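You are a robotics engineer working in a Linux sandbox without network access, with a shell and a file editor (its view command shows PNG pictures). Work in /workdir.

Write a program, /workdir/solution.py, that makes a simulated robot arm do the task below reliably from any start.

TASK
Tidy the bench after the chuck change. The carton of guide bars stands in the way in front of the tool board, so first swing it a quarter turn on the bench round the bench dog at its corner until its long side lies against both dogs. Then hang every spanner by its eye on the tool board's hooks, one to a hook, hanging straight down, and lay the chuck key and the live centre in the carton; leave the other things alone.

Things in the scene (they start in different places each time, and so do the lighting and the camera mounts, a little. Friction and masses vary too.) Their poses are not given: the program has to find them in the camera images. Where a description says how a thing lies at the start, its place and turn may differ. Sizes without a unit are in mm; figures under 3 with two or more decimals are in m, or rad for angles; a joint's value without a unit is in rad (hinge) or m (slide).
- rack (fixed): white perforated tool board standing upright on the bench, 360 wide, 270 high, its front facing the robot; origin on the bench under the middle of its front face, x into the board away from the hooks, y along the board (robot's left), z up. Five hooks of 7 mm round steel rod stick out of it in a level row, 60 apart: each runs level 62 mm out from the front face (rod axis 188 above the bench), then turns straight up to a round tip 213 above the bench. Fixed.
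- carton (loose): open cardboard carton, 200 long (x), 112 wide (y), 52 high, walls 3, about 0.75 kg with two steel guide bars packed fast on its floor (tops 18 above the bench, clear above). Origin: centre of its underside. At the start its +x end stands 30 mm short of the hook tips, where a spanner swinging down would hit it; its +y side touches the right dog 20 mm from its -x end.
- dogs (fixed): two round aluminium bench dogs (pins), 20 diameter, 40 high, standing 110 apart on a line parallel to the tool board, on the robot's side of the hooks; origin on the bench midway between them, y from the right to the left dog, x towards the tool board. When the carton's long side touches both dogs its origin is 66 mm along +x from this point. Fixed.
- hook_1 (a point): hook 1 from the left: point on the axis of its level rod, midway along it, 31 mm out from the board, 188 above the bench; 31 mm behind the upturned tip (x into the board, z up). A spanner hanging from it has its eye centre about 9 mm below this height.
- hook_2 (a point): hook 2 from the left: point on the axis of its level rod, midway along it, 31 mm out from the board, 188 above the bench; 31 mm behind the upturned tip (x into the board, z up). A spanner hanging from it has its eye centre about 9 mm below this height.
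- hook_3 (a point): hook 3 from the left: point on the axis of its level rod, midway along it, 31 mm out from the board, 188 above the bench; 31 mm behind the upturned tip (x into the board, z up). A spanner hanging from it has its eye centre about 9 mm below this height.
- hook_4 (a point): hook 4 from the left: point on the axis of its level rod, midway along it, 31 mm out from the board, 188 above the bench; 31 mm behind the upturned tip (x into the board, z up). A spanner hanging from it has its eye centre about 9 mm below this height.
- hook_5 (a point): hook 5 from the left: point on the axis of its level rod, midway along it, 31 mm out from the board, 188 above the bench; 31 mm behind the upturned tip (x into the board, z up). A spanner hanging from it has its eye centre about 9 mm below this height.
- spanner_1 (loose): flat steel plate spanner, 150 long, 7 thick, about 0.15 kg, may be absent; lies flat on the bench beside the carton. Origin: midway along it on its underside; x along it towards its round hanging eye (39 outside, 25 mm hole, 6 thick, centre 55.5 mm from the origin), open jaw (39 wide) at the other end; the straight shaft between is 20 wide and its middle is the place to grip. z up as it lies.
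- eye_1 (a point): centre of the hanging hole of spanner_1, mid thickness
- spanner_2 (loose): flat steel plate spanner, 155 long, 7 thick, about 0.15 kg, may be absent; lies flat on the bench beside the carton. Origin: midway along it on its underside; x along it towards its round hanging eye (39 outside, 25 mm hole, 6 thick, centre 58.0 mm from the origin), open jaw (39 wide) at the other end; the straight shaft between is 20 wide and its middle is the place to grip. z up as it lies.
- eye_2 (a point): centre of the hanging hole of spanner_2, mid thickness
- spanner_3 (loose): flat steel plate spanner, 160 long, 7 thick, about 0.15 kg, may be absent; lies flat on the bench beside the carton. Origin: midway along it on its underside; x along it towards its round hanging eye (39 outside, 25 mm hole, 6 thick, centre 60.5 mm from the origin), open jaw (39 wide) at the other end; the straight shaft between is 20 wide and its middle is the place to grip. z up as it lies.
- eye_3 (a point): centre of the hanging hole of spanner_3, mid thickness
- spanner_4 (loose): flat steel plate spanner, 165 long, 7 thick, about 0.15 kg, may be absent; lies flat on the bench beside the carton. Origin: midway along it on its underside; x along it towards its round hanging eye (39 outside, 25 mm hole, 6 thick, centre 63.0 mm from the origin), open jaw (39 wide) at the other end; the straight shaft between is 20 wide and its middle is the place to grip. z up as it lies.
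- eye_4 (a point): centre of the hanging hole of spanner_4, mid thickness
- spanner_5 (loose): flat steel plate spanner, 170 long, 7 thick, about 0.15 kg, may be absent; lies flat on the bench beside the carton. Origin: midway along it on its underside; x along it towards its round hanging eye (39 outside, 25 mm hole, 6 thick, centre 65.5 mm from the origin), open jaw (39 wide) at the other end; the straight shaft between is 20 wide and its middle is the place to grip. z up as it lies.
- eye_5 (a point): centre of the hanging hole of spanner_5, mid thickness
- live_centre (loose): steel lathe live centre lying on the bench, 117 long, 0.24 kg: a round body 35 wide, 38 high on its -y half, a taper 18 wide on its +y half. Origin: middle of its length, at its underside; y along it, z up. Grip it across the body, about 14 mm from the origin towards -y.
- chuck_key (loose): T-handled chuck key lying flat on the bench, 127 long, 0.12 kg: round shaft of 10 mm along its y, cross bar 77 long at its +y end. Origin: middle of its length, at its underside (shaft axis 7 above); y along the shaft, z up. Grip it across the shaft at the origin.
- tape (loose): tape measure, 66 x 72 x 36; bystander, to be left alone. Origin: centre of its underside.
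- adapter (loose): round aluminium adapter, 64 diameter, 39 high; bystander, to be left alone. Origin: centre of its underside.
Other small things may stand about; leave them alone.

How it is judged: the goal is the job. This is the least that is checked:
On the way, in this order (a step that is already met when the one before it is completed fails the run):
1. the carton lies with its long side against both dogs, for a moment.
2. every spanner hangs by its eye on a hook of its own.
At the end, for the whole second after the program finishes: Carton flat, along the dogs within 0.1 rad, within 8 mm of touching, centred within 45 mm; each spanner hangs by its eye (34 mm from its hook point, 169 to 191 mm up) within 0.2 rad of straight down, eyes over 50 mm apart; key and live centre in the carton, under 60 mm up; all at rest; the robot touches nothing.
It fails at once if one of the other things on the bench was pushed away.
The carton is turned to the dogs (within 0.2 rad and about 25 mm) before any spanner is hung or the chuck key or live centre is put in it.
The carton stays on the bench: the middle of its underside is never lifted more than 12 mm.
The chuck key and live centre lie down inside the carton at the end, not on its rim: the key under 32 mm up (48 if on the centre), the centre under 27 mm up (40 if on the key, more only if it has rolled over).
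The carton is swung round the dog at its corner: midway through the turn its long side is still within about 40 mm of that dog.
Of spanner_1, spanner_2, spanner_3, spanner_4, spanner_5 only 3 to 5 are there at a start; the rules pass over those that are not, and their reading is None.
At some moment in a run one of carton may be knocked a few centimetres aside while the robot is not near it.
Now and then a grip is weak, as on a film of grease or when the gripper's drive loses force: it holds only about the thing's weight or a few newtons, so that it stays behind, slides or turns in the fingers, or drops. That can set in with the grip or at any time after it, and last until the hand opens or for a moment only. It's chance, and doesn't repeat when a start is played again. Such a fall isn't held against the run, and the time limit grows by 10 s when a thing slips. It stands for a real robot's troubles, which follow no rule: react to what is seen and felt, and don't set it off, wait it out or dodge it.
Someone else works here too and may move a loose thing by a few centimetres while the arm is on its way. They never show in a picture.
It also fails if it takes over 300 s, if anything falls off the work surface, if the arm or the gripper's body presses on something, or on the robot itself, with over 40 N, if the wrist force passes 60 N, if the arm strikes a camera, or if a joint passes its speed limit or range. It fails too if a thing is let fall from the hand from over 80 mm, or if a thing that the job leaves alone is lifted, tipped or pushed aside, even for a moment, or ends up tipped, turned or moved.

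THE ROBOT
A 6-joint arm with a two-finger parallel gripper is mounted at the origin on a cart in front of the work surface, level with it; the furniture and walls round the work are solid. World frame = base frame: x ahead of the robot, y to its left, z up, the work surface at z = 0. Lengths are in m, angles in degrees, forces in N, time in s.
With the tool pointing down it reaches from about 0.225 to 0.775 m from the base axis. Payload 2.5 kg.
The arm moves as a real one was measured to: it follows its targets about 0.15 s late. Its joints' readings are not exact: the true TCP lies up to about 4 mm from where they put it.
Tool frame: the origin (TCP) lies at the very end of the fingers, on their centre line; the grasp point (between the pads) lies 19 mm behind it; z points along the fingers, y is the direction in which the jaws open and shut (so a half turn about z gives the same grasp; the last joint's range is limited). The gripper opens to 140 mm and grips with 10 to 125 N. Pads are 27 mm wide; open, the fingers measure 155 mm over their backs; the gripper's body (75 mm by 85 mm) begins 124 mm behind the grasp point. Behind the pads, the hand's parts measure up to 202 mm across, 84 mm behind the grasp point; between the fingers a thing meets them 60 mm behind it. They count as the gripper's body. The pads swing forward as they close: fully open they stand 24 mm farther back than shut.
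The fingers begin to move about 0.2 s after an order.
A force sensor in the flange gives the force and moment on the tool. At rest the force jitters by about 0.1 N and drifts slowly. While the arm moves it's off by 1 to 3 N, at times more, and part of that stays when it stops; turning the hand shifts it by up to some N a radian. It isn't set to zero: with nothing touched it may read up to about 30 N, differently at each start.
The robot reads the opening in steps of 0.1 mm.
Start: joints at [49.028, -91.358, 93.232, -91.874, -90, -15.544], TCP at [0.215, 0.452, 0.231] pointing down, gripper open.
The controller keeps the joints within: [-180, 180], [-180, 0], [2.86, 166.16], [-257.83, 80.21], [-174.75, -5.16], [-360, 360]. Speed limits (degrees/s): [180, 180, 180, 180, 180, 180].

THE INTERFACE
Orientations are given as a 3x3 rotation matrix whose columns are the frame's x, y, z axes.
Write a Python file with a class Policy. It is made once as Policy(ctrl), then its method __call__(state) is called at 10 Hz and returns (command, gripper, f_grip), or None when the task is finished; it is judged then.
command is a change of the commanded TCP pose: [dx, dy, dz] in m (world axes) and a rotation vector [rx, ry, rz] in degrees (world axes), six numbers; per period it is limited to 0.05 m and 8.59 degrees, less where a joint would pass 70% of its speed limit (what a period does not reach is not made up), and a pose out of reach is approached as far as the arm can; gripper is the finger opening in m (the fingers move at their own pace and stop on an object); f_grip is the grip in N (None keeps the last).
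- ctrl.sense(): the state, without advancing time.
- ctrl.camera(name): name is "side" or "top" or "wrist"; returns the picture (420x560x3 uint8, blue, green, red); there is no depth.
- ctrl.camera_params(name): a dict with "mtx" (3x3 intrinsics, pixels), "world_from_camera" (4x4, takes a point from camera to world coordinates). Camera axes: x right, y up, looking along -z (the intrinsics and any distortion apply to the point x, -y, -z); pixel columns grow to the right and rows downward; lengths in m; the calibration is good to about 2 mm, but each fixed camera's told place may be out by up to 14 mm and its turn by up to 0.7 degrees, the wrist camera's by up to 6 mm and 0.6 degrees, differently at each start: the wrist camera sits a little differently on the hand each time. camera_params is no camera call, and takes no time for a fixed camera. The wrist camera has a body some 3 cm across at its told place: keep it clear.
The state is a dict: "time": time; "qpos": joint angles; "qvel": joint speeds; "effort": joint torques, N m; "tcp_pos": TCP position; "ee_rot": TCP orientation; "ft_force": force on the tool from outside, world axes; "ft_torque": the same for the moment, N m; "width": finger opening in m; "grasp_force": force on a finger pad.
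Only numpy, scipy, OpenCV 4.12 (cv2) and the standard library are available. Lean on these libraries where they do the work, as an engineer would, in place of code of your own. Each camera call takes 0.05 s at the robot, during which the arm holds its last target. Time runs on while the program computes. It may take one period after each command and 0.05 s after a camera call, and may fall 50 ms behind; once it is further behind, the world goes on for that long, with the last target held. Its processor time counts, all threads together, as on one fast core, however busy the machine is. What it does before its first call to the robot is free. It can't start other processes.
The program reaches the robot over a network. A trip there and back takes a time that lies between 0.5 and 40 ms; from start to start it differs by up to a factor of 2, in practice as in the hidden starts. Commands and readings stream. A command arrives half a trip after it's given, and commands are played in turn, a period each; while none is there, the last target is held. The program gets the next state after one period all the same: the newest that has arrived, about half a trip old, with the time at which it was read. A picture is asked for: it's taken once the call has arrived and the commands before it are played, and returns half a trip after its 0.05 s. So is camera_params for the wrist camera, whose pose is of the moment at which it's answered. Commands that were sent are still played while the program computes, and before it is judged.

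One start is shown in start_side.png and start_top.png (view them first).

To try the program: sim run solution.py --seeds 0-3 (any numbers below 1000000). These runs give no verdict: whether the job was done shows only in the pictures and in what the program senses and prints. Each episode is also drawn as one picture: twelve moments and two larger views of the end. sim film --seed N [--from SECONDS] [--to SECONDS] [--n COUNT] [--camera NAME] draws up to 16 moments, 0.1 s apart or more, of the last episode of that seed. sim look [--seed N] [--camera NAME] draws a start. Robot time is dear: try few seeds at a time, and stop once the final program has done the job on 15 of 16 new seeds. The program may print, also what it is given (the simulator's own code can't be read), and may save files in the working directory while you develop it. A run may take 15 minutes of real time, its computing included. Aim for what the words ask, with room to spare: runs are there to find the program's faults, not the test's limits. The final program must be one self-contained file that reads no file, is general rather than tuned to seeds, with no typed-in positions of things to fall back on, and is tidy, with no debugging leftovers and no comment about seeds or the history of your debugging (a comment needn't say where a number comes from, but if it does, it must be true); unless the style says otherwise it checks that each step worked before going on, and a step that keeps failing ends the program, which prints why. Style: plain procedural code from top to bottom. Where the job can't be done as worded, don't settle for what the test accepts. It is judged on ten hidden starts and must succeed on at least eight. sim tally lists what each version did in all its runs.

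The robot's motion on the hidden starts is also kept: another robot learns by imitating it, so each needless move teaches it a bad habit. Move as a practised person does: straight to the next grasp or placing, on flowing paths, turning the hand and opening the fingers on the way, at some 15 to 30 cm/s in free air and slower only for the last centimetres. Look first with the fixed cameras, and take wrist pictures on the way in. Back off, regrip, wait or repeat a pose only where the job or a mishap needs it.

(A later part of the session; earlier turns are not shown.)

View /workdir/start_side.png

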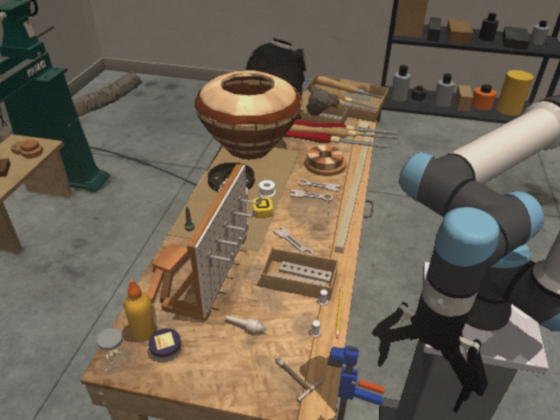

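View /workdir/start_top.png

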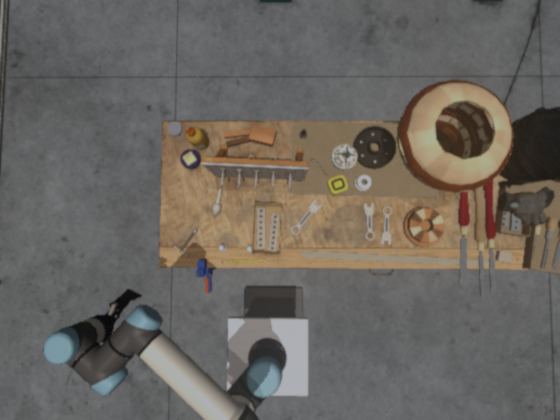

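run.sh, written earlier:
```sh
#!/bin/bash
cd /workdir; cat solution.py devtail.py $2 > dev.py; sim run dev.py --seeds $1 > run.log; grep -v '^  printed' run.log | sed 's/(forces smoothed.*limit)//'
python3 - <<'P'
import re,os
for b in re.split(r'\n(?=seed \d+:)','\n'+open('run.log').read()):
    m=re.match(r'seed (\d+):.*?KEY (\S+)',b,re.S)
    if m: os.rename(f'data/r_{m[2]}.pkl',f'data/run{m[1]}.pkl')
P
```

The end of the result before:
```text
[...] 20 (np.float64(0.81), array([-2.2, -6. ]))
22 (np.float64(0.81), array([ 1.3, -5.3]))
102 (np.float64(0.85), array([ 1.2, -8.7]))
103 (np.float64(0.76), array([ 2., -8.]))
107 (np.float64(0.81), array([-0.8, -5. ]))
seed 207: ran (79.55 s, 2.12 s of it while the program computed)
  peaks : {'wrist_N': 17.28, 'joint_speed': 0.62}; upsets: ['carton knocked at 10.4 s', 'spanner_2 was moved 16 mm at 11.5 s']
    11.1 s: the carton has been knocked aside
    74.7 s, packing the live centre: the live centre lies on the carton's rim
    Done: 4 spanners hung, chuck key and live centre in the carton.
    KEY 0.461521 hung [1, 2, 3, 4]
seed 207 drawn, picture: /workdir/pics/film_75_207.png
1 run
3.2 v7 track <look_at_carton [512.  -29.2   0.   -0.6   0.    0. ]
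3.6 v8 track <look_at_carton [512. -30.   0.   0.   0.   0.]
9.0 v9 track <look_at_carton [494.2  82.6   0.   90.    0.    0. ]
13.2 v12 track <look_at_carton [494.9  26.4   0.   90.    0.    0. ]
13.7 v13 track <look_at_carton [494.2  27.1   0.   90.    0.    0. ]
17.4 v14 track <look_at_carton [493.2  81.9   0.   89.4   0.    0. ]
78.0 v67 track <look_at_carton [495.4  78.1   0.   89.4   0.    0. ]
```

```bash
cd /workdir && wc -l solution.py && sed -n 1,760p solution.py
```

```bash
cd /workdir && cat ed.py run.sh show.py; sim tally | tail -30
```

```text
1480 solution.py
"""Tidy the bench: swing the carton to the dogs, hang the spanners, pack the key and the centre.

A pose is [x, y, z, yaw, pitch, roll] in m and degrees; positive pitch raises the x axis. The hand's
frame lies at the TCP, x towards the wrist camera and z back along the fingers, so the tool points
down at zero pitch and roll. Whatever moves the arm is a generator that yields a command a period.
"""
from contextlib import suppress
from itertools import product
from types import SimpleNamespace

import cv2
import numpy as np
from scipy.interpolate import BPoly, interp1d
from scipy.optimize import least_squares
from scipy.spatial.distance import cdist
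from scipy.spatial.transform import Rotation

cv2.setNumThreads(1)

MM = 0.001
PERIOD = 0.1
FLIP = np.diag([1.0, -1.0, -1.0, 1.0])
PAD_HALF = 13.5 * MM
REACH = (0.225, 0.775)
FREE_SPEED, TURN_RATE, JOINT_RATE = 0.28, 80, 110
BUMP_FORCE = 25
TRIES = 5
MOST_TIP = 68                   # the hand's pitch at a hook is limited by the range of the fourth joint
MARGIN = 15 * MM                # room kept between the hand and the rack
LATE_LEEWAY = 39 * MM           # how far off the dogs' middle the carton may lie once a tool is on its way in
WALL_OPENING, SPANNER_OPENING = 28 * MM, 38 * MM

HOOK_YS = np.array([120, 60, 0, -60, -120]) * MM
HOOK_OUT, ROD_Z, TIP_Z, ROD_RADIUS = 62 * MM, 188 * MM, 213 * MM, 3.5 * MM
SPANNER_LENGTHS = np.array([150, 155, 160, 165, 170]) * MM
EYE_RADIUS, HOLE_RADIUS = 19.5 * MM, 12.5 * MM
BAR_TOP = 18 * MM
HIDDEN = (-1e5,) * 3            # colour of the parts of a picture that are not to be used
GRAIN = 0.04                    # contrast below this is wood grain or noise


class Mishap(Exception):
    """Something went wrong that another try may put right."""


class StepFailed(Exception):
    """A step could not be done; the message says why."""


# ---------------------------------------------------------------- geometry

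def pose(x=0.0, y=0.0, z=0.0, yaw=0.0, pitch=0.0, roll=0.0):
    return np.array([x, y, z, yaw, pitch, roll], float)


def matrix(p):
    m = np.eye(4)
    m[:3, :3] = Rotation.from_euler("ZYX", [p[3], -p[4], p[5]], degrees=True).as_matrix()
    m[:3, 3] = p[:3]
    return m


def pose_of(m):
    return np.r_[m[:3, 3], Rotation.from_matrix(m[:3, :3]).as_euler("ZYX", degrees=True) * [1, -1, 1]]


def compose(a, b):
    return pose_of(matrix(a) @ matrix(b))


def relative(a, b):
    """Pose b in the frame of pose a."""
    return pose_of(np.linalg.inv(matrix(a)) @ matrix(b))


def place(p, points):
    m = matrix(p)
    return np.asarray(points) @ m[:3, :3].T + m[:3, 3]


def local(p, points):
    return (np.asarray(points) - p[:3]) @ matrix(p)[:3, :3]


def wrap(angle):
    return (angle + 180) % 360 - 180


def gap(a, b):
    return np.linalg.norm(a[:2] - b[:2])


# ---------------------------------------------------------------- shapes seen from above
# Each is the signed distance to the thing's bare metal, in mm in its own frame.

def box(x, y, cx, cy, length, width, turn=0.0):
    c, s = np.cos(np.radians(turn)), np.sin(np.radians(turn))
    u, v = c * (x - cx) + s * (y - cy), c * (y - cy) - s * (x - cx)
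    return np.maximum(abs(u) - length / 2, abs(v) - width / 2)


def spanner_shape(x, y):
    end = SPANNER_LENGTHS.mean() / MM / 2
    ring = abs(np.hypot(x - end + 19.5, y) - 16) - 3.5
    head = np.hypot(x + end - 34, y) - 19.5
    prongs = box(x, abs(y), 14 - end, 13.5, 28, 11)
    return np.minimum.reduce([ring, head, prongs, box(x, y, 0, 0, 2 * end - 70, 20)])


def key_shape(x, y):
    return np.minimum.reduce([box(x, y, 0, 2, 10, 123), box(x, y, 0, 59, 77, 8), box(x, y, 0, -46, 14, 20)])


def centre_shape(x, y):
    radius = np.interp(y, [-58.5, -27, -1, 0, 58.5], [0, 18.5, 17.5, 10, 7])
    return np.maximum(abs(x) - radius, abs(y) - 58.5)


def bars_shape(x, y):
    return np.minimum(box(x, y, 4, 27, 165, 34, 1.7), box(x, y, -11.5, -25, 148, 34, -2.9))


def dogs_shape(x, y):
    return np.hypot(x, abs(y) - 55) - 10


def rods_shape(x, y):
    return np.minimum.reduce([box(x, y, -33, hook / MM, 66, 7) for hook in HOOK_YS])


def make_model(shape, height, radius, margin, spacing, least, blind=0):
    """Sample a shape and a margin of its surroundings, at its height; least is the lowest good match.

    A strip of half-width `blind` along the x axis is left out, for things that get covered there.
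    """
    x, y = np.mgrid[-radius:radius:spacing, -radius:radius:spacing].reshape(2, -1)
    x, y = 0.8 * x - 0.6 * y, 0.6 * x + 0.8 * y          # a slanted grid covers every edge distance
    distance = shape(x, y)
    near = (distance < margin) & (abs(y) >= blind)
    points = np.c_[x, y, np.full(len(x), height)][near]
    return SimpleNamespace(shape=shape, height=height * MM, radius=radius * MM, margin=margin, least=least,
                           points=points * MM, distance=distance[near] * MM)


SPANNER = make_model(spanner_shape, 6, 96, 9, 3.0, 0.74)
KEY = make_model(key_shape, 7, 84, 11, 3.0, 0.64)
CENTRE = make_model(centre_shape, 18, 72, 12, 3.0, 0.77)
CARTON = make_model(bars_shape, 18, 116, 9, 3.5, 0.65, blind=16)
DOGS = make_model(dogs_shape, 25, 80, 12, 2.5, 0.6)
RACK = make_model(rods_shape, 188, 156, 9, 3.0, 0.4)

# grips: (place along the tool, its width there), best first. Both tools fit side by side on the guide bars.
TOOLS = [
    SimpleNamespace(name="chuck key", model=KEY, grip_height=1.5 * MM, in_carton=pose(-0.018, -0.018, BAR_TOP, 74),
                    grips=np.array([(0, 10), (18, 10), (-18, 10), (34, 10)]) * MM),
    SimpleNamespace(name="live centre", model=CENTRE, grip_height=5 * MM, in_carton=pose(0.028, 0.001, BAR_TOP, 90),
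                    grips=np.array([(-14, 35), (-24, 35), (-4, 35)]) * MM),
]


# ---------------------------------------------------------------- pictures

def make_view(image, intrinsics, camera):
    """A picture with its camera's matrix (x right, y down, z ahead)."""
    return SimpleNamespace(image=image.astype(np.float32), intrinsics=intrinsics, camera=camera)


def project(view, points):
    seen = (points - view.camera[:3, 3]) @ view.camera[:3, :3]
    return seen[..., :2] / np.maximum(seen[..., 2:], MM) * np.diag(view.intrinsics)[:2] + view.intrinsics[:2, 2]


def colours_at(view, pixels):
    return np.maximum(cv2.remap(view.image, pixels.astype(np.float32), None, cv2.INTER_LINEAR), 0)


def is_visible(colours):
    """False outside the picture and on the hand."""
    return colours[..., 2] > 15


def greyness(colours):
    """High on bare metal and low on wood and cardboard, in light and in shadow alike."""
    return np.log((colours[..., 0] + 2) / (colours[..., 2] + 2))


def lightness(colours):
    return np.log(colours[..., 0] + 10)


def refine_match(view, model, guess, feature=greyness):
    """Shift and turn a level model to its best correlation with the picture: (score, pose)."""
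    blur = 0.5 * np.linalg.norm(view.camera[:3, 3] - guess[:3]) / view.intrinsics[0, 0] + 0.3 * MM
    wanted = 1 / (1 + np.exp(model.distance / blur))
    moves = np.mgrid[-1:2, -1:2, -1:2].reshape(3, -1).T
    best, step = guess.copy(), 3 * MM
    for _ in range(14):
        turn = np.degrees(step / model.radius) * 1.5
        turned = np.array([place(best + pose(yaw=k * turn), model.points) for k in (-1, 0, 1)])
        points = turned[moves[:, 2] + 1] + (moves * [step, step, 0])[:, None]
        colours = colours_at(view, project(view, points))
        seen, value = is_visible(colours), feature(colours)
        count = seen.sum(1, keepdims=True) + 1e-6
        a = (value - (value * seen).sum(1, keepdims=True) / count) * seen
        b = (wanted - (wanted * seen).sum(1, keepdims=True) / count) * seen
        noise = count[:, 0] * GRAIN ** 2
        scores = (a * b).sum(1) / np.sqrt(((a * a).sum(1) + noise) * (b * b).sum(1) + 1e-9)
        scores *= np.minimum(1, seen.mean(1) / 0.5)
        dx, dy, dyaw = moves[scores.argmax()]
        best += pose(dx * step, dy * step, yaw=dyaw * turn)
        if not (dx or dy or dyaw):
            step /= 2
            if step < 0.5 * MM:
                break
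    return scores.max(), best


def plan_view(view, model, around, reach, cell):
    """The picture redrawn as a map of the plane in which the model is seen."""
    nx, ny = (np.broadcast_to(reach, 2) / cell).astype(int) + int(model.radius / cell)
    x, y = np.mgrid[-nx:nx + 1, -ny:ny + 1] * cell
    return colours_at(view, project(view, np.dstack([x, y, 0 * x + model.height]) + around[:3]))


def best_places(model, around, turn, cell, respond, count):
    """Peaks of respond(the shape's distance map) over all turns: [(response, pose)]."""
    size = int(model.radius / cell)
    x, y = np.mgrid[-size:size + 1, -size:size + 1] * cell / MM
    yaws = around[3] + np.linspace(-turn, turn, 2 * int(np.ceil(np.radians(turn) * size / 3)) + 1)
    response = np.array([respond(model.shape(np.cos(a) * x + np.sin(a) * y, np.cos(a) * y - np.sin(a) * x))
                         for a in np.radians(yaws)])
    apart, places = int(0.032 / cell), []
    for _ in range(count):
        k, i, j = np.unravel_index(response.argmax(), response.shape)
        if response[k, i, j] == -np.inf:
            break
        shift = (np.array([i, j]) - np.array(response.shape[1:]) // 2) * cell
        places.append((response[k, i, j], pose(*around[:2] + shift, around[2], wrap(yaws[k]))))
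        response[abs(wrap(yaws - yaws[k])) < 60, max(i - apart, 0):i + apart, max(j - apart, 0):j + apart] = -np.inf
    return places


def search(view, model, around, reach, turn=180, count=1, feature=greyness):
    """Best matches within reach (along x and y) and turn of a pose: [(score, pose)], best first."""
    colours = plan_view(view, model, around, reach, 4 * MM)
    seen, plan = is_visible(colours), feature(colours)
    plan = np.clip(plan - np.median(plan[seen]), -0.8, 0.8) * seen if seen.any() else 0 * plan

    def correlate(distance):
        near, inside = distance < model.margin, np.clip(0.5 - distance / 5, 0, 1)
        kernel = (inside - inside[near].mean()) * near
        match, mean, square = (cv2.matchTemplate(a, b.astype(np.float32), cv2.TM_CCORR) / int(near.sum())
                               for a, b in ((plan, kernel), (plan, near), (plan * plan, near)))
        return match / np.sqrt(square - mean * mean + GRAIN ** 2)

    places = best_places(model, around, turn, 4 * MM, correlate, count)
    return sorted((refine_match(view, model, guess, feature) for _, guess in places), key=lambda match: -match[0])


def search_by_edges(view, model, around, reach, turn=180, count=1):
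    """Like search, but by the run of the edges round metal, which also shows steel that lies on steel."""
    colours = plan_view(view, model, around, reach, 2 * MM)
    seen = cv2.erode(is_visible(colours).astype(np.uint8), np.ones((3, 3)))
    gx, gy = np.gradient(lightness(colours))
    plan = np.dstack([gx * gx - gy * gy, 2 * gx * gy]) * (seen / (gx * gx + gy * gy + GRAIN ** 2))[..., None]
    grey = greyness(colours)
    wood = np.median(grey[seen > 0]) if seen.any() else 0
    plan = np.dstack([plan, np.clip((grey - wood) / 0.3, 0, 1) * seen - 1]).astype(np.float32)

    def agreement(distance):
        direction = 2 * np.arctan2(*np.gradient(distance)[::-1])
        band = np.exp(-(distance / 1.5) ** 2)
        band, inside = band / band.sum(), (distance < -1) / (distance < -1).sum()
        kernel = np.dstack([np.cos(direction) * band, np.sin(direction) * band, 0.6 * inside])
        return cv2.matchTemplate(plan, kernel.astype(np.float32), cv2.TM_CCORR)

    return best_places(model, around, turn, 2 * MM, agreement, count)


# ---------------------------------------------------------------- fitting outlines
# An outline is an array of edge points: [place, direction along, outward normal, shift per extra length].

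def line_edge(start, end, outward, count, stretch=0.0):
    along = np.subtract(end, start) / np.linalg.norm(np.subtract(end, start))
    return [[p * MM, along, outward, (stretch, 0, 0)] for p in np.linspace(start, end, count)]


def arc_edge(centre, radius, degrees, stretch=0.0):
    """A level arc; a negative radius makes it the edge of a hole."""
    normals = np.c_[np.cos(np.radians(degrees)), np.sin(np.radians(degrees)), 0 * degrees]
    return [[(centre + radius * n) * MM, (-n[1], n[0], 0), n, (stretch, 0, 0)] for n in normals]


def spanner_edges():
    """Top face of a spanner and the dark stripe on its shaft, to be stretched from length zero."""
    turn = np.arange(-150, 151, 10)
    edges = arc_edge((-19.5, 0, 6.5), 19.25, turn[1:-1], 0.5) + arc_edge((-19.5, 0, 6.5), -12.5, turn * 1.17, 0.5)
    edges += line_edge((-49.2, -2, 7), (-49.2, 2, 7), (-1, 0, 0), 3, 0.5)
    edges += line_edge((52, -2, 7), (52, 2, 7), (1, 0, 0), 3, -0.5)
    for side in (-1, 1):
        edges += line_edge((-22, 9.8 * side, 7), (30, 9.8 * side, 7), (0, side, 0), 8)
        edges += line_edge((-20, 4.3 * side, 7), (23, 4.3 * side, 7), (0, -side, 0), 8)
        edges += arc_edge((34, 0, 7), 19.5, side * np.arange(40, 95, 9), -0.5)
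        edges += line_edge((0, 11 * side, 7), (0, 17 * side, 7), (-1, 0, 0), 4, -0.5)
    edges = np.array(edges)
    edges[:, 0, 2] -= 0.8 * MM                            # the edges show a little below the top face
    return edges


SPANNER_EDGES = spanner_edges()


def pad_setback(opening):
    """How far the fingertips stand behind the TCP: each swings on a 100 mm link."""
    return 0.1 - np.sqrt(0.1 ** 2 - (opening / 2 - 5 * MM) ** 2)


def fingertip_edges(opening):
    """Inner and end edges of the pads, which look about a millimetre farther apart than they read."""
    y, z, edges = opening / 2 / MM + 0.55, pad_setback(opening) / MM, []
    for side in (-1, 1):
        edges += line_edge((-8, side * y, z), (11, side * y, z), (0, -side, 0), 14)
        edges += line_edge((13.5, side * (y + 1.5), z), (13.5, side * (y + 4.5), z), (1, 0, 0), 5)
    return np.array(edges)


def hook_lines():
    """What shines on each hook: the top of its rod, its round tip and the top of its back plate."""
    lines = []
    for y in HOOK_YS / MM:
        lines += line_edge((-52, y, 189), (-14, y, 189), (0, 1, 0), 6)
        lines += line_edge((-62, y - 0.5, 210.5), (-62, y + 0.5, 210.5), (1, 0, 0), 4)
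        lines += line_edge((-62.5, y, 210.5), (-61.5, y, 210.5), (0, 1, 0), 2)
        lines += line_edge((-1.5, y - 6, 200), (-1.5, y + 6, 200), (1, 0, 0), 4)
    return np.array(lines)


HOOK_LINES = hook_lines()


def fit_outline(view, edges, guess, slack, slope, reaches, length=0.0, length_slack=1e-6):
    """Fit a pose and length to the edges in a picture: (which edges were found, pose, length).

    slack is the expected error of the guess along its own axes; slope turns colour profiles that run
    outwards across the edges into edge strengths; reaches are the search distances in pixels.
    """
    base = matrix(guess)
    scale = np.r_[slack, length_slack]

    def pixels(change, offset=0.0):
< truncated lines 352-444 >
...op_shift) @ params["world_from_camera"] @ FLIP)
    hide(view, pose_of(hand_matrix(robot.state)), hand_spheres(robot.state["width"]))
    base, shoulder, elbow = robot.state["qpos"][:3]
    forearm = compose(pose(z=0.1625, yaw=base, pitch=-shoulder), pose(0.425, pitch=-elbow))
    hide(view, forearm, np.r_[np.linspace((0, 0, 0, 0.055), (0.392, -0.015, 0, 0.055), 12),
                              np.linspace((0.392, 0, 0, 0.055), (0.392, 0.133, 0, 0.07), 4)])
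    return view


def wrist_view(robot, hide_hand=True):
    """A wrist picture with the hand's pose at the moment it was taken, 0.05 s before the call returns."""
    before = robot.ctrl.sense()
    image = robot.ctrl.camera("wrist")
    after = robot.ctrl.sense()
    start, end = pose_of(hand_matrix(before)), pose_of(hand_matrix(after))
    hand = compose(start, relative(start, end) * (1 - 0.05 / max(after["time"] - before["time"], 0.05)))
    view = make_view(image, robot.intrinsics, matrix(hand) @ robot.mount)
    view.hand, view.opening = hand, before["width"]
    if hide_hand:
        y, z = view.opening / 2 / MM, pad_setback(view.opening) / MM
        pad = [(14, y, z), (14, y + 9, z), (14, y + 21, z + 46), (14, y + 21, z + 68), (14, y, z + 68)]
        link = [(14, y + 1, z + 68), (14, y + 33, z + 72), (14, 62 + y / 6, 160), (19, 8, 150), (19, y + 4, z + 80)]
        body = [(14, 0, 146), (14, 45, 146), (39, 0, 200), (39, 45, 200)]
        for part in (pad, link, body):
            for side in (-1, 1):
                corners = np.r_[np.multiply(part, (1, side, 1)), np.multiply(part, (-1, side, 1))] * MM
                outline = cv2.convexHull(project(view, place(hand, corners)).round().astype(np.int32))
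                cv2.fillConvexPoly(view.image, outline, HIDDEN)
    return view


def calibrate_wrist(robot):
    """Find how the wrist camera sits on the hand from where it sees the open fingertips."""
    view = wrist_view(robot, hide_hand=False)
    hits, hand, _ = fit_outline(view, fingertip_edges(view.opening), view.hand,
                                pose(5 * MM, 5 * MM, 5 * MM, 0.4, 0.1, 0.1), black_slope, (14, 14, 6, 2))
    if hits.mean() > 0.8:
        robot.mount = np.linalg.inv(matrix(hand)) @ view.camera
    return hits.mean() > 0.8


def track(view, model, guess, reach=0.06, turn=40):
    """Find a thing at or near where it was; None if it is not seen."""
    matches = [refine_match(view, model, guess)]
    if matches[0][0] < 0.85:
        matches += search(view, model, guess, reach, turn, 3)
    matches = [(score - 3 * gap(found, guess), found) for score, found in matches if score > model.least]
    return max(matches, key=lambda match: match[0])[1] if matches else None


def find_all(robot, view, model, count):
    """Every thing of a kind that lies on the bench between the dogs and the rack, best match first."""
    middle = pose((robot.dogs[0] + robot.rack[0]) / 2, 0, robot.bench)
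    things = []
    for score, found in search(view, model, middle, (0.17, 0.56), 180, count):
        if score > model.least and all(gap(found, other) > 0.03 for other in things):
            things.append(found)
    return things


def find_spanners(robot, view, count=24):
    return [spanner for spanner in find_all(robot, view, SPANNER, count)
            if all(gap(spanner, tool) > 0.05 for tool in robot.tools.values())][:len(HOOK_YS)]


def outline_of(model, lying):
    return place(lying, model.points[abs(model.distance) < MM])


def shift_top_camera(robot, shift):
    """Move the top camera, and all that was found with it, to agree with the wrist camera."""
    shift = pose(*shift[:2])
    robot.top_shift = robot.top_shift + shift
    robot.dogs, robot.carton, robot.rack = robot.dogs + shift, robot.carton + shift, robot.rack + shift
    robot.spanners = [spanner + shift for spanner in robot.spanners]
    robot.tools = {name: lying + shift for name, lying in robot.tools.items()}


# ---------------------------------------------------------------- moving the arm

def joint_angles(hand):
    """Elbow-up joint angles of the UR5e arm for a hand pose, in degrees."""
    m = matrix(hand)
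    back = m[:3, 2]
    wrist = m[:3, 3] + 0.3434 * back
    base = np.arctan2(wrist[1], wrist[0]) - np.arcsin(min(1, 0.1333 / np.hypot(*wrist[:2])))
    out, side = np.array([np.cos(base), np.sin(base), 0]), np.array([-np.sin(base), np.cos(base), 0])
    lean = np.arctan2(-back @ out, back[2])
    x, z = wrist @ out - 0.0997 * np.cos(lean), wrist[2] - 0.0997 * np.sin(lean) - 0.1625
    elbow = np.arccos(np.clip((x * x + z * z - 0.425 ** 2 - 0.3922 ** 2) / (2 * 0.425 * 0.3922), -1, 1))
    shoulder = -np.arctan2(z, x) - np.arctan2(0.3922 * np.sin(elbow), 0.425 + 0.3922 * np.cos(elbow))
    return np.degrees([base, shoulder, elbow, -np.pi / 2 - lean - shoulder - elbow,
                       -np.arccos(-back @ side), -np.arctan2(m[:3, 0] @ side, m[:3, 1] @ side)])


def step(robot, target):
    """One period towards a target. Averaging the last targets rounds corners and ramps the speed."""
    robot.target = target
    robot.recent = robot.recent[1:] + [target]
    smooth = np.mean(robot.recent, axis=0)
    turn = Rotation.from_matrix(matrix(smooth)[:3, :3] @ matrix(robot.sent)[:3, :3].T).as_rotvec(degrees=True)
    command, robot.sent = np.r_[smooth[:3] - robot.sent[:3], turn], smooth
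    yield command, robot.opening, robot.grip
    robot.state = robot.ctrl.sense()
    robot.force = robot.state["ft_force"] - robot.free_force
    if np.linalg.norm(robot.force) < 5:
        robot.free_force = robot.free_force + 0.25 * robot.force
    else:
        robot.free_force = robot.free_force + 0.02 * robot.force
    if robot.held_width and robot.state["width"] < robot.held_width:
        robot.held_width, robot.lost_at = 0, pose(*robot.state["tcp_pos"][:2], robot.bench)
        raise Mishap("it slipped out of the fingers")
    if robot.guarded and np.linalg.norm(robot.force) > BUMP_FORCE:
        raise Mishap("the hand met something")


def halt(robot, shift=(0, 0, 0)):
    """Drop the rest of the motion and stay where the arm is now, plus a shift."""
    here = pose_of(hand_matrix(robot.state)) + pose(*shift)
    here[3] = robot.sent[3] + wrap(here[3] - robot.sent[3])
    way_back = here - robot.sent
    share = min(1, 6 / (np.linalg.norm(way_back[3:]) + 1e-9), 0.02 / (np.linalg.norm(way_back[:3]) + 1e-9))
    robot.target = robot.sent + share * way_back
    robot.recent = [robot.target] * len(robot.recent)


def hold(robot, periods):
    for _ in range(periods):
        yield from step(robot, robot.target)


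def curve(*controls):
    """Poses along the Bezier curve with these control poses."""
    return BPoly(np.array(controls)[:, None], [0, 1])(np.linspace(0, 1, 25))


def follow(robot, path, speed=FREE_SPEED, turn_rate=TURN_RATE):
    """Move through a list of poses within the speed, the turn rate and the joints' speed."""
    path = np.vstack([robot.target, path])
    moves, joints = np.diff(path, axis=0), wrap(np.diff([joint_angles(p) for p in path], axis=0))
    times = np.r_[0, np.cumsum(np.maximum.reduce([np.linalg.norm(moves[:, :3], axis=1) / speed,
                                                  np.linalg.norm(moves[:, 3:], axis=1) / turn_rate,
                                                  abs(joints).max(1) / JOINT_RATE]) + 1e-9)]
    for target in interp1d(times, path, axis=0)(np.linspace(0, times[-1], int(np.ceil(times[-1] / PERIOD)) + 1)[1:]):
        yield from step(robot, target)


def move(robot, goal, speed=FREE_SPEED):
    yield from follow(robot, np.linspace(robot.target, goal, 5), speed)


def turned_near(p, yaw):
    """The same pose with its yaw written within half a turn of another."""
    return p + pose(yaw=yaw + wrap(p[3] - yaw) - p[3])


def clearance(robot, hands, load=()):
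    """Least distance of the hand, its camera and a load's spheres from the rack and what hangs on it."""
    spheres = np.vstack([hand_spheres(robot.opening), *load])
    x, y, z = local(robot.rack, np.array([place(hand, spheres[:, :3]) for hand in hands])).T
    blocks = [(0, 0.03, -0.18, 0.18, 0, 0.27)]
    for hook, at in enumerate(HOOK_YS):
        blocks.append((-HOOK_OUT - ROD_RADIUS, 0, at - ROD_RADIUS, at + ROD_RADIUS, ROD_Z - ROD_RADIUS, TIP_Z))
        if hook in robot.hung:
            blocks.append((-0.055, -0.02, at - EYE_RADIUS, at + EYE_RADIUS, 0.025, 0.2))
    return min((np.sqrt((x - x.clip(x0, x1)) ** 2 + (y - y.clip(y0, y1)) ** 2 + (z - z.clip(z0, z1)) ** 2)
                - spheres[:, 3:]).min() for x0, x1, y0, y1, z0, z1 in blocks)


def route(robot, goal, arrive=(0, 0, 0.06), load=()):
    """A flowing path over the things on the bench, bowed away from the rack no more than it needs."""
    start = robot.target
    ahead = 0.25 if start[2] > 0.12 else 0.0
    second, third = start + (goal - start) * [ahead, ahead, 0, 0.2, 0.5, 0.5], goal + pose(*arrive)
    second[2] = max(start[2], min(start[2] + 0.1, 0.18))
    if gap(start, goal) < 0.04:
        second, third = start, goal
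    room = min(MARGIN, clearance(robot, [start, goal], load) - 2 * MM)
    for wanted, bow in product((room, min(room, 0)), np.arange(0, 0.2, 0.03)):
        path = curve(start, second - pose(bow), third - pose(bow), goal)
        if clearance(robot, path, load) > wanted:
            return path
    raise StepFailed("there is no clear way past the rack")


def within_reach(hand):
    """Whether the arm gets there with its elbow bent, and the wrist and its camera stay inside the reach."""
    extent = np.linalg.norm(place(hand, [(0.067, 0, 0.223), (0, 0, 0.34)])[:, :2], axis=1).max()
    _, _, elbow, wrist, _, _ = joint_angles(hand + pose(z=0.06))
    return extent < REACH[1] and 30 < elbow < 155 and wrist > -245


def set_down(robot, goal, speed=0.025, touch=6):
    """Cover the last millimetres slowly, and ease off if the hand or its load lands early."""
    count = int(np.linalg.norm((goal - robot.target)[:3]) / speed / PERIOD) + 1
    for target in [*np.linspace(robot.target, goal, count + 1)[1:], *[goal] * 4]:
        yield from step(robot, target)
        if robot.force[2] > touch:
            halt(robot, (0, 0, 1.2 * MM))
            robot.guarded = False
            yield from hold(robot, 3)
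            robot.guarded = True
            return


def close_on(robot, width, grip):
    """Close the fingers and check that they hold something of about this width."""
    robot.opening, robot.grip, robot.guarded = 0.0, grip, False
    yield from hold(robot, 3)
    for _ in range(12):
        before = robot.state["width"]
        yield from hold(robot, 1)
        if before - robot.state["width"] < 0.3 * MM or robot.state["grasp_force"] > 0.7 * grip:
            break
    if not 0.5 * width - MM < robot.state["width"] < 1.2 * width + 4 * MM:
        raise Mishap(f"the fingers closed to {robot.state['width'] / MM:.0f} mm, not {width / MM:.0f}")
    robot.held_width, robot.taken_from = 0.5 * width - MM, robot.target


def lift(robot, height):
    """Raise a load straight up; the closing fingertips may have pressed on the bench until now."""
    yield from move(robot, robot.target + pose(z=height), 0.15)
    robot.guarded = True


def carry(robot, path, speed=FREE_SPEED, turn_rate=TURN_RATE):
    """Follow a path with a load, and break off if the grip goes weak and stays so."""
    forces = [robot.grip] * 3
    for command in follow(robot, path, speed, turn_rate):
        yield command
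        forces = forces[1:] + [robot.ctrl.sense()["grasp_force"]]
        if max(forces) < 0.35 * robot.grip and gap(robot.target, path[-1]) > 0.04:
            raise Mishap("the grip has gone weak")


def let_go(robot, opening):
    robot.opening, robot.held_width = opening, 0
    for _ in range(10):
        yield from hold(robot, 1)
        if robot.state["width"] > opening - 4 * MM:
            break


def get_clear(robot):
    """After a mishap: give way to any push, lay a load back where it came from, open and lift the hand."""
    robot.guarded = False
    push = np.linalg.norm(robot.force)
    with suppress(Mishap):
        if push > 10:
            halt(robot, robot.force / push * 3 * MM)
        yield from hold(robot, 3)
        height = robot.target[2] - robot.taken_from[2] if robot.held_width else 0
        if height > 0.01:
            robot.guarded = True
            yield from follow(robot, route(robot, robot.taken_from + pose(z=min(0.09, 0.6 * height))))
            robot.may_hang = False
            robot.grip = 10                               # a load that hangs askew can turn flat as it lands
            yield from set_down(robot, robot.taken_from + pose(z=2 * MM), 0.05, 15)
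    robot.guarded = False
    yield from let_go(robot, robot.opening or robot.state["width"] + 0.015)
    if robot.target[2] < 0.08:
        yield from move(robot, robot.target + pose(z=0.08 - robot.target[2]), 0.2)
        yield from hold(robot, 3)
    robot.guarded = True


def attempt(robot, name, action, *arguments):
    """Run a step, and after a mishap get the hand clear and run it again."""
    for _ in range(TRIES):
        try:
            return (yield from action(robot, *arguments))
        except Mishap as mishap:
            reason = mishap
        print(f"{robot.state['time']:.1f} s, {name}: {reason}")
        yield from get_clear(robot)
    raise StepFailed(f"{name} failed {TRIES} times, last because {reason}")


def look_from(robot, hand):
    robot.opening = 0.08
    yield from follow(robot, route(robot, hand, (0, 0, 0.01)))
    yield from hold(robot, 4)
    return wrist_view(robot)


def look_down_at(robot, spot):
    """A wrist picture that overlooks a place on the bench."""
    x = np.clip(spot[0] - 0.07, 0.35, robot.rack[0] - 0.18)
    view = yield from look_from(robot, pose(x, spot[1], 0.14, pitch=8))
    check_carton(robot, view, 0.78)
    return view


# ---------------------------------------------------------------- the first look

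def survey(robot):
    """Find everything in the top picture."""
    top = top_view(robot)
    score, carton = search(top, CARTON, pose(np.mean(REACH)), (np.ptp(REACH) / 2, REACH[1] / 2), 30, 3)[0]
    if score < CARTON.least:
        raise StepFailed("the carton is not seen")
    score, dogs = search(top, DOGS, compose(carton, pose(-0.08, 0.121)), 0.07, 25, 3)[0]
    if score < DOGS.least:
        raise StepFailed("the dogs are not seen")
    racks = search(top, RACK, compose(dogs, pose(0.272, -0.121)), (0.02, 0.12), 3, 5, lightness)
    robot.carton, robot.dogs = carton, dogs
    robot.rack = max((rack for _, rack in racks), key=lambda rack: rod_contrast(top, rack))
    robot.rack[3] = robot.dogs[3] = np.median([robot.rack[3], dogs[3], carton[3]])
    for tool in TOOLS:
        found = find_all(robot, top, tool.model, 8)
        if not found:
            raise StepFailed(f"the {tool.name} is not seen")
        robot.tools[tool.name] = found[0]
    robot.spanners = find_spanners(robot, top)
    robot.spanner_count = len(robot.spanners)
    return top
```

```text
def edit(*pairs):
    s=open('/workdir/solution.py').read()
    for a,b in pairs:
        if isinstance(a,tuple):
            i=s.index(a[0]); j=s.index(a[1],i); s=s[:i]+b+s[j:]
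        else:
            assert s.count(a)==1,(s.count(a),a); s=s.replace(a,b)
    open('/workdir/solution.py','w').write(s)
#!/bin/bash
cd /workdir; cat solution.py devtail.py $2 > dev.py; sim run dev.py --seeds $1 > run.log; grep -v '^  printed' run.log | sed 's/(forces smoothed.*limit)//'
python3 - <<'P'
import re,os
for b in re.split(r'\n(?=seed \d+:)','\n'+open('run.log').read()):
    m=re.match(r'seed (\d+):.*?KEY (\S+)',b,re.S)
    if m: os.rename(f'data/r_{m[2]}.pkl',f'data/run{m[1]}.pkl')
P
import sys
from util import *
from solution import *
def mk(d,hide=True):
    v=make_view(d['image'],d['intrinsics'],d['camera'])
    if 'hand' in d:
        m=matrix(d['hand'])@FLIP; st=dict(ee_rot=m[:3,:3],tcp_pos=m[:3,3],time=0,width=d['opening'])
        v=wrist_view(SimpleNamespace(ctrl=SimpleNamespace(sense=lambda:st,camera=lambda n:d['image']),intrinsics=d['intrinsics'],mount=np.linalg.inv(matrix(d['hand']))@d['camera']),hide)
    return v
if __name__=='__main__':
    ims=[]
    for a in sys.argv[1:]:
        s,ii=a.split(':'); L=run(s)
        for i in ii.split(','):
            if i in L['end']: ims.append(L['end'][i][0]); continue
            d=L['views'][int(i)]; im=d['image'].copy(); im[mk(d).image[...,0]<0,2]=110
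            cv2.putText(im,f"{s}:{i} {d['t']:.1f}",(5,20),0,.6,(0,0,255),2); ims.append(im)
    cv2.imwrite('pics/a.png',tile(ims,3))
versions 1-13: 44 runs
version 14, dev.py: 1 runs, on seeds 10; peak wrist force 21 N, highest fall 110 mm, largest shift of a thing to be left alone 0 mm
version 15, dev.py: 1 runs, on seeds 11; peak wrist force 11 N, highest fall 33 mm, largest shift of a thing to be left alone 0 mm
version 16, dev.py: 1 runs, on seeds 8; peak wrist force 22 N, highest fall 1 mm, largest shift of a thing to be left alone 0 mm
version 17, dev.py: 1 runs, on seeds 22; peak wrist force 14 N, highest fall 0 mm, largest shift of a thing to be left alone 0 mm
version 18, dev.py: 1 runs, on seeds 20; peak wrist force 21 N, highest fall 1 mm, largest shift of a thing to be left alone 0 mm
version 19, solution.py: 8 runs, on seeds 100-107; peak wrist force 60 N, highest fall 8 mm, largest shift of a thing to be left alone 0 mm
version 20, dev.py: 2 runs, on seeds 102-103; peak wrist force 60 N, highest fall 8 mm, largest shift of a thing to be left alone 0 mm
version 21, dev.py: 4 runs, on seeds 13,102-103,107; peak wrist force 24 N, highest fall 2 mm, largest shift of a thing to be left alone 0 mm
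version 22, solution.py: 8 runs, on seeds 200-207; peak wrist force 60 N, highest fall 9 mm, largest shift of a thing to be left alone 0 mm
version 23, dev.py: 1 runs, on seeds 207; peak wrist force 20 N, highest fall 0 mm, largest shift of a thing to be left alone 0 mm
version 24, dev.py: 2 runs, on seeds 4,207; peak wrist force 32 N, highest fall 1 mm, largest shift of a thing to be left alone 0 mm
version 25, dev.py: 1 runs, on seeds 207; peak wrist force 17 N, highest fall 1 mm, largest shift of a thing to be left alone 0 mm
The program as it stands hasn't run.
```

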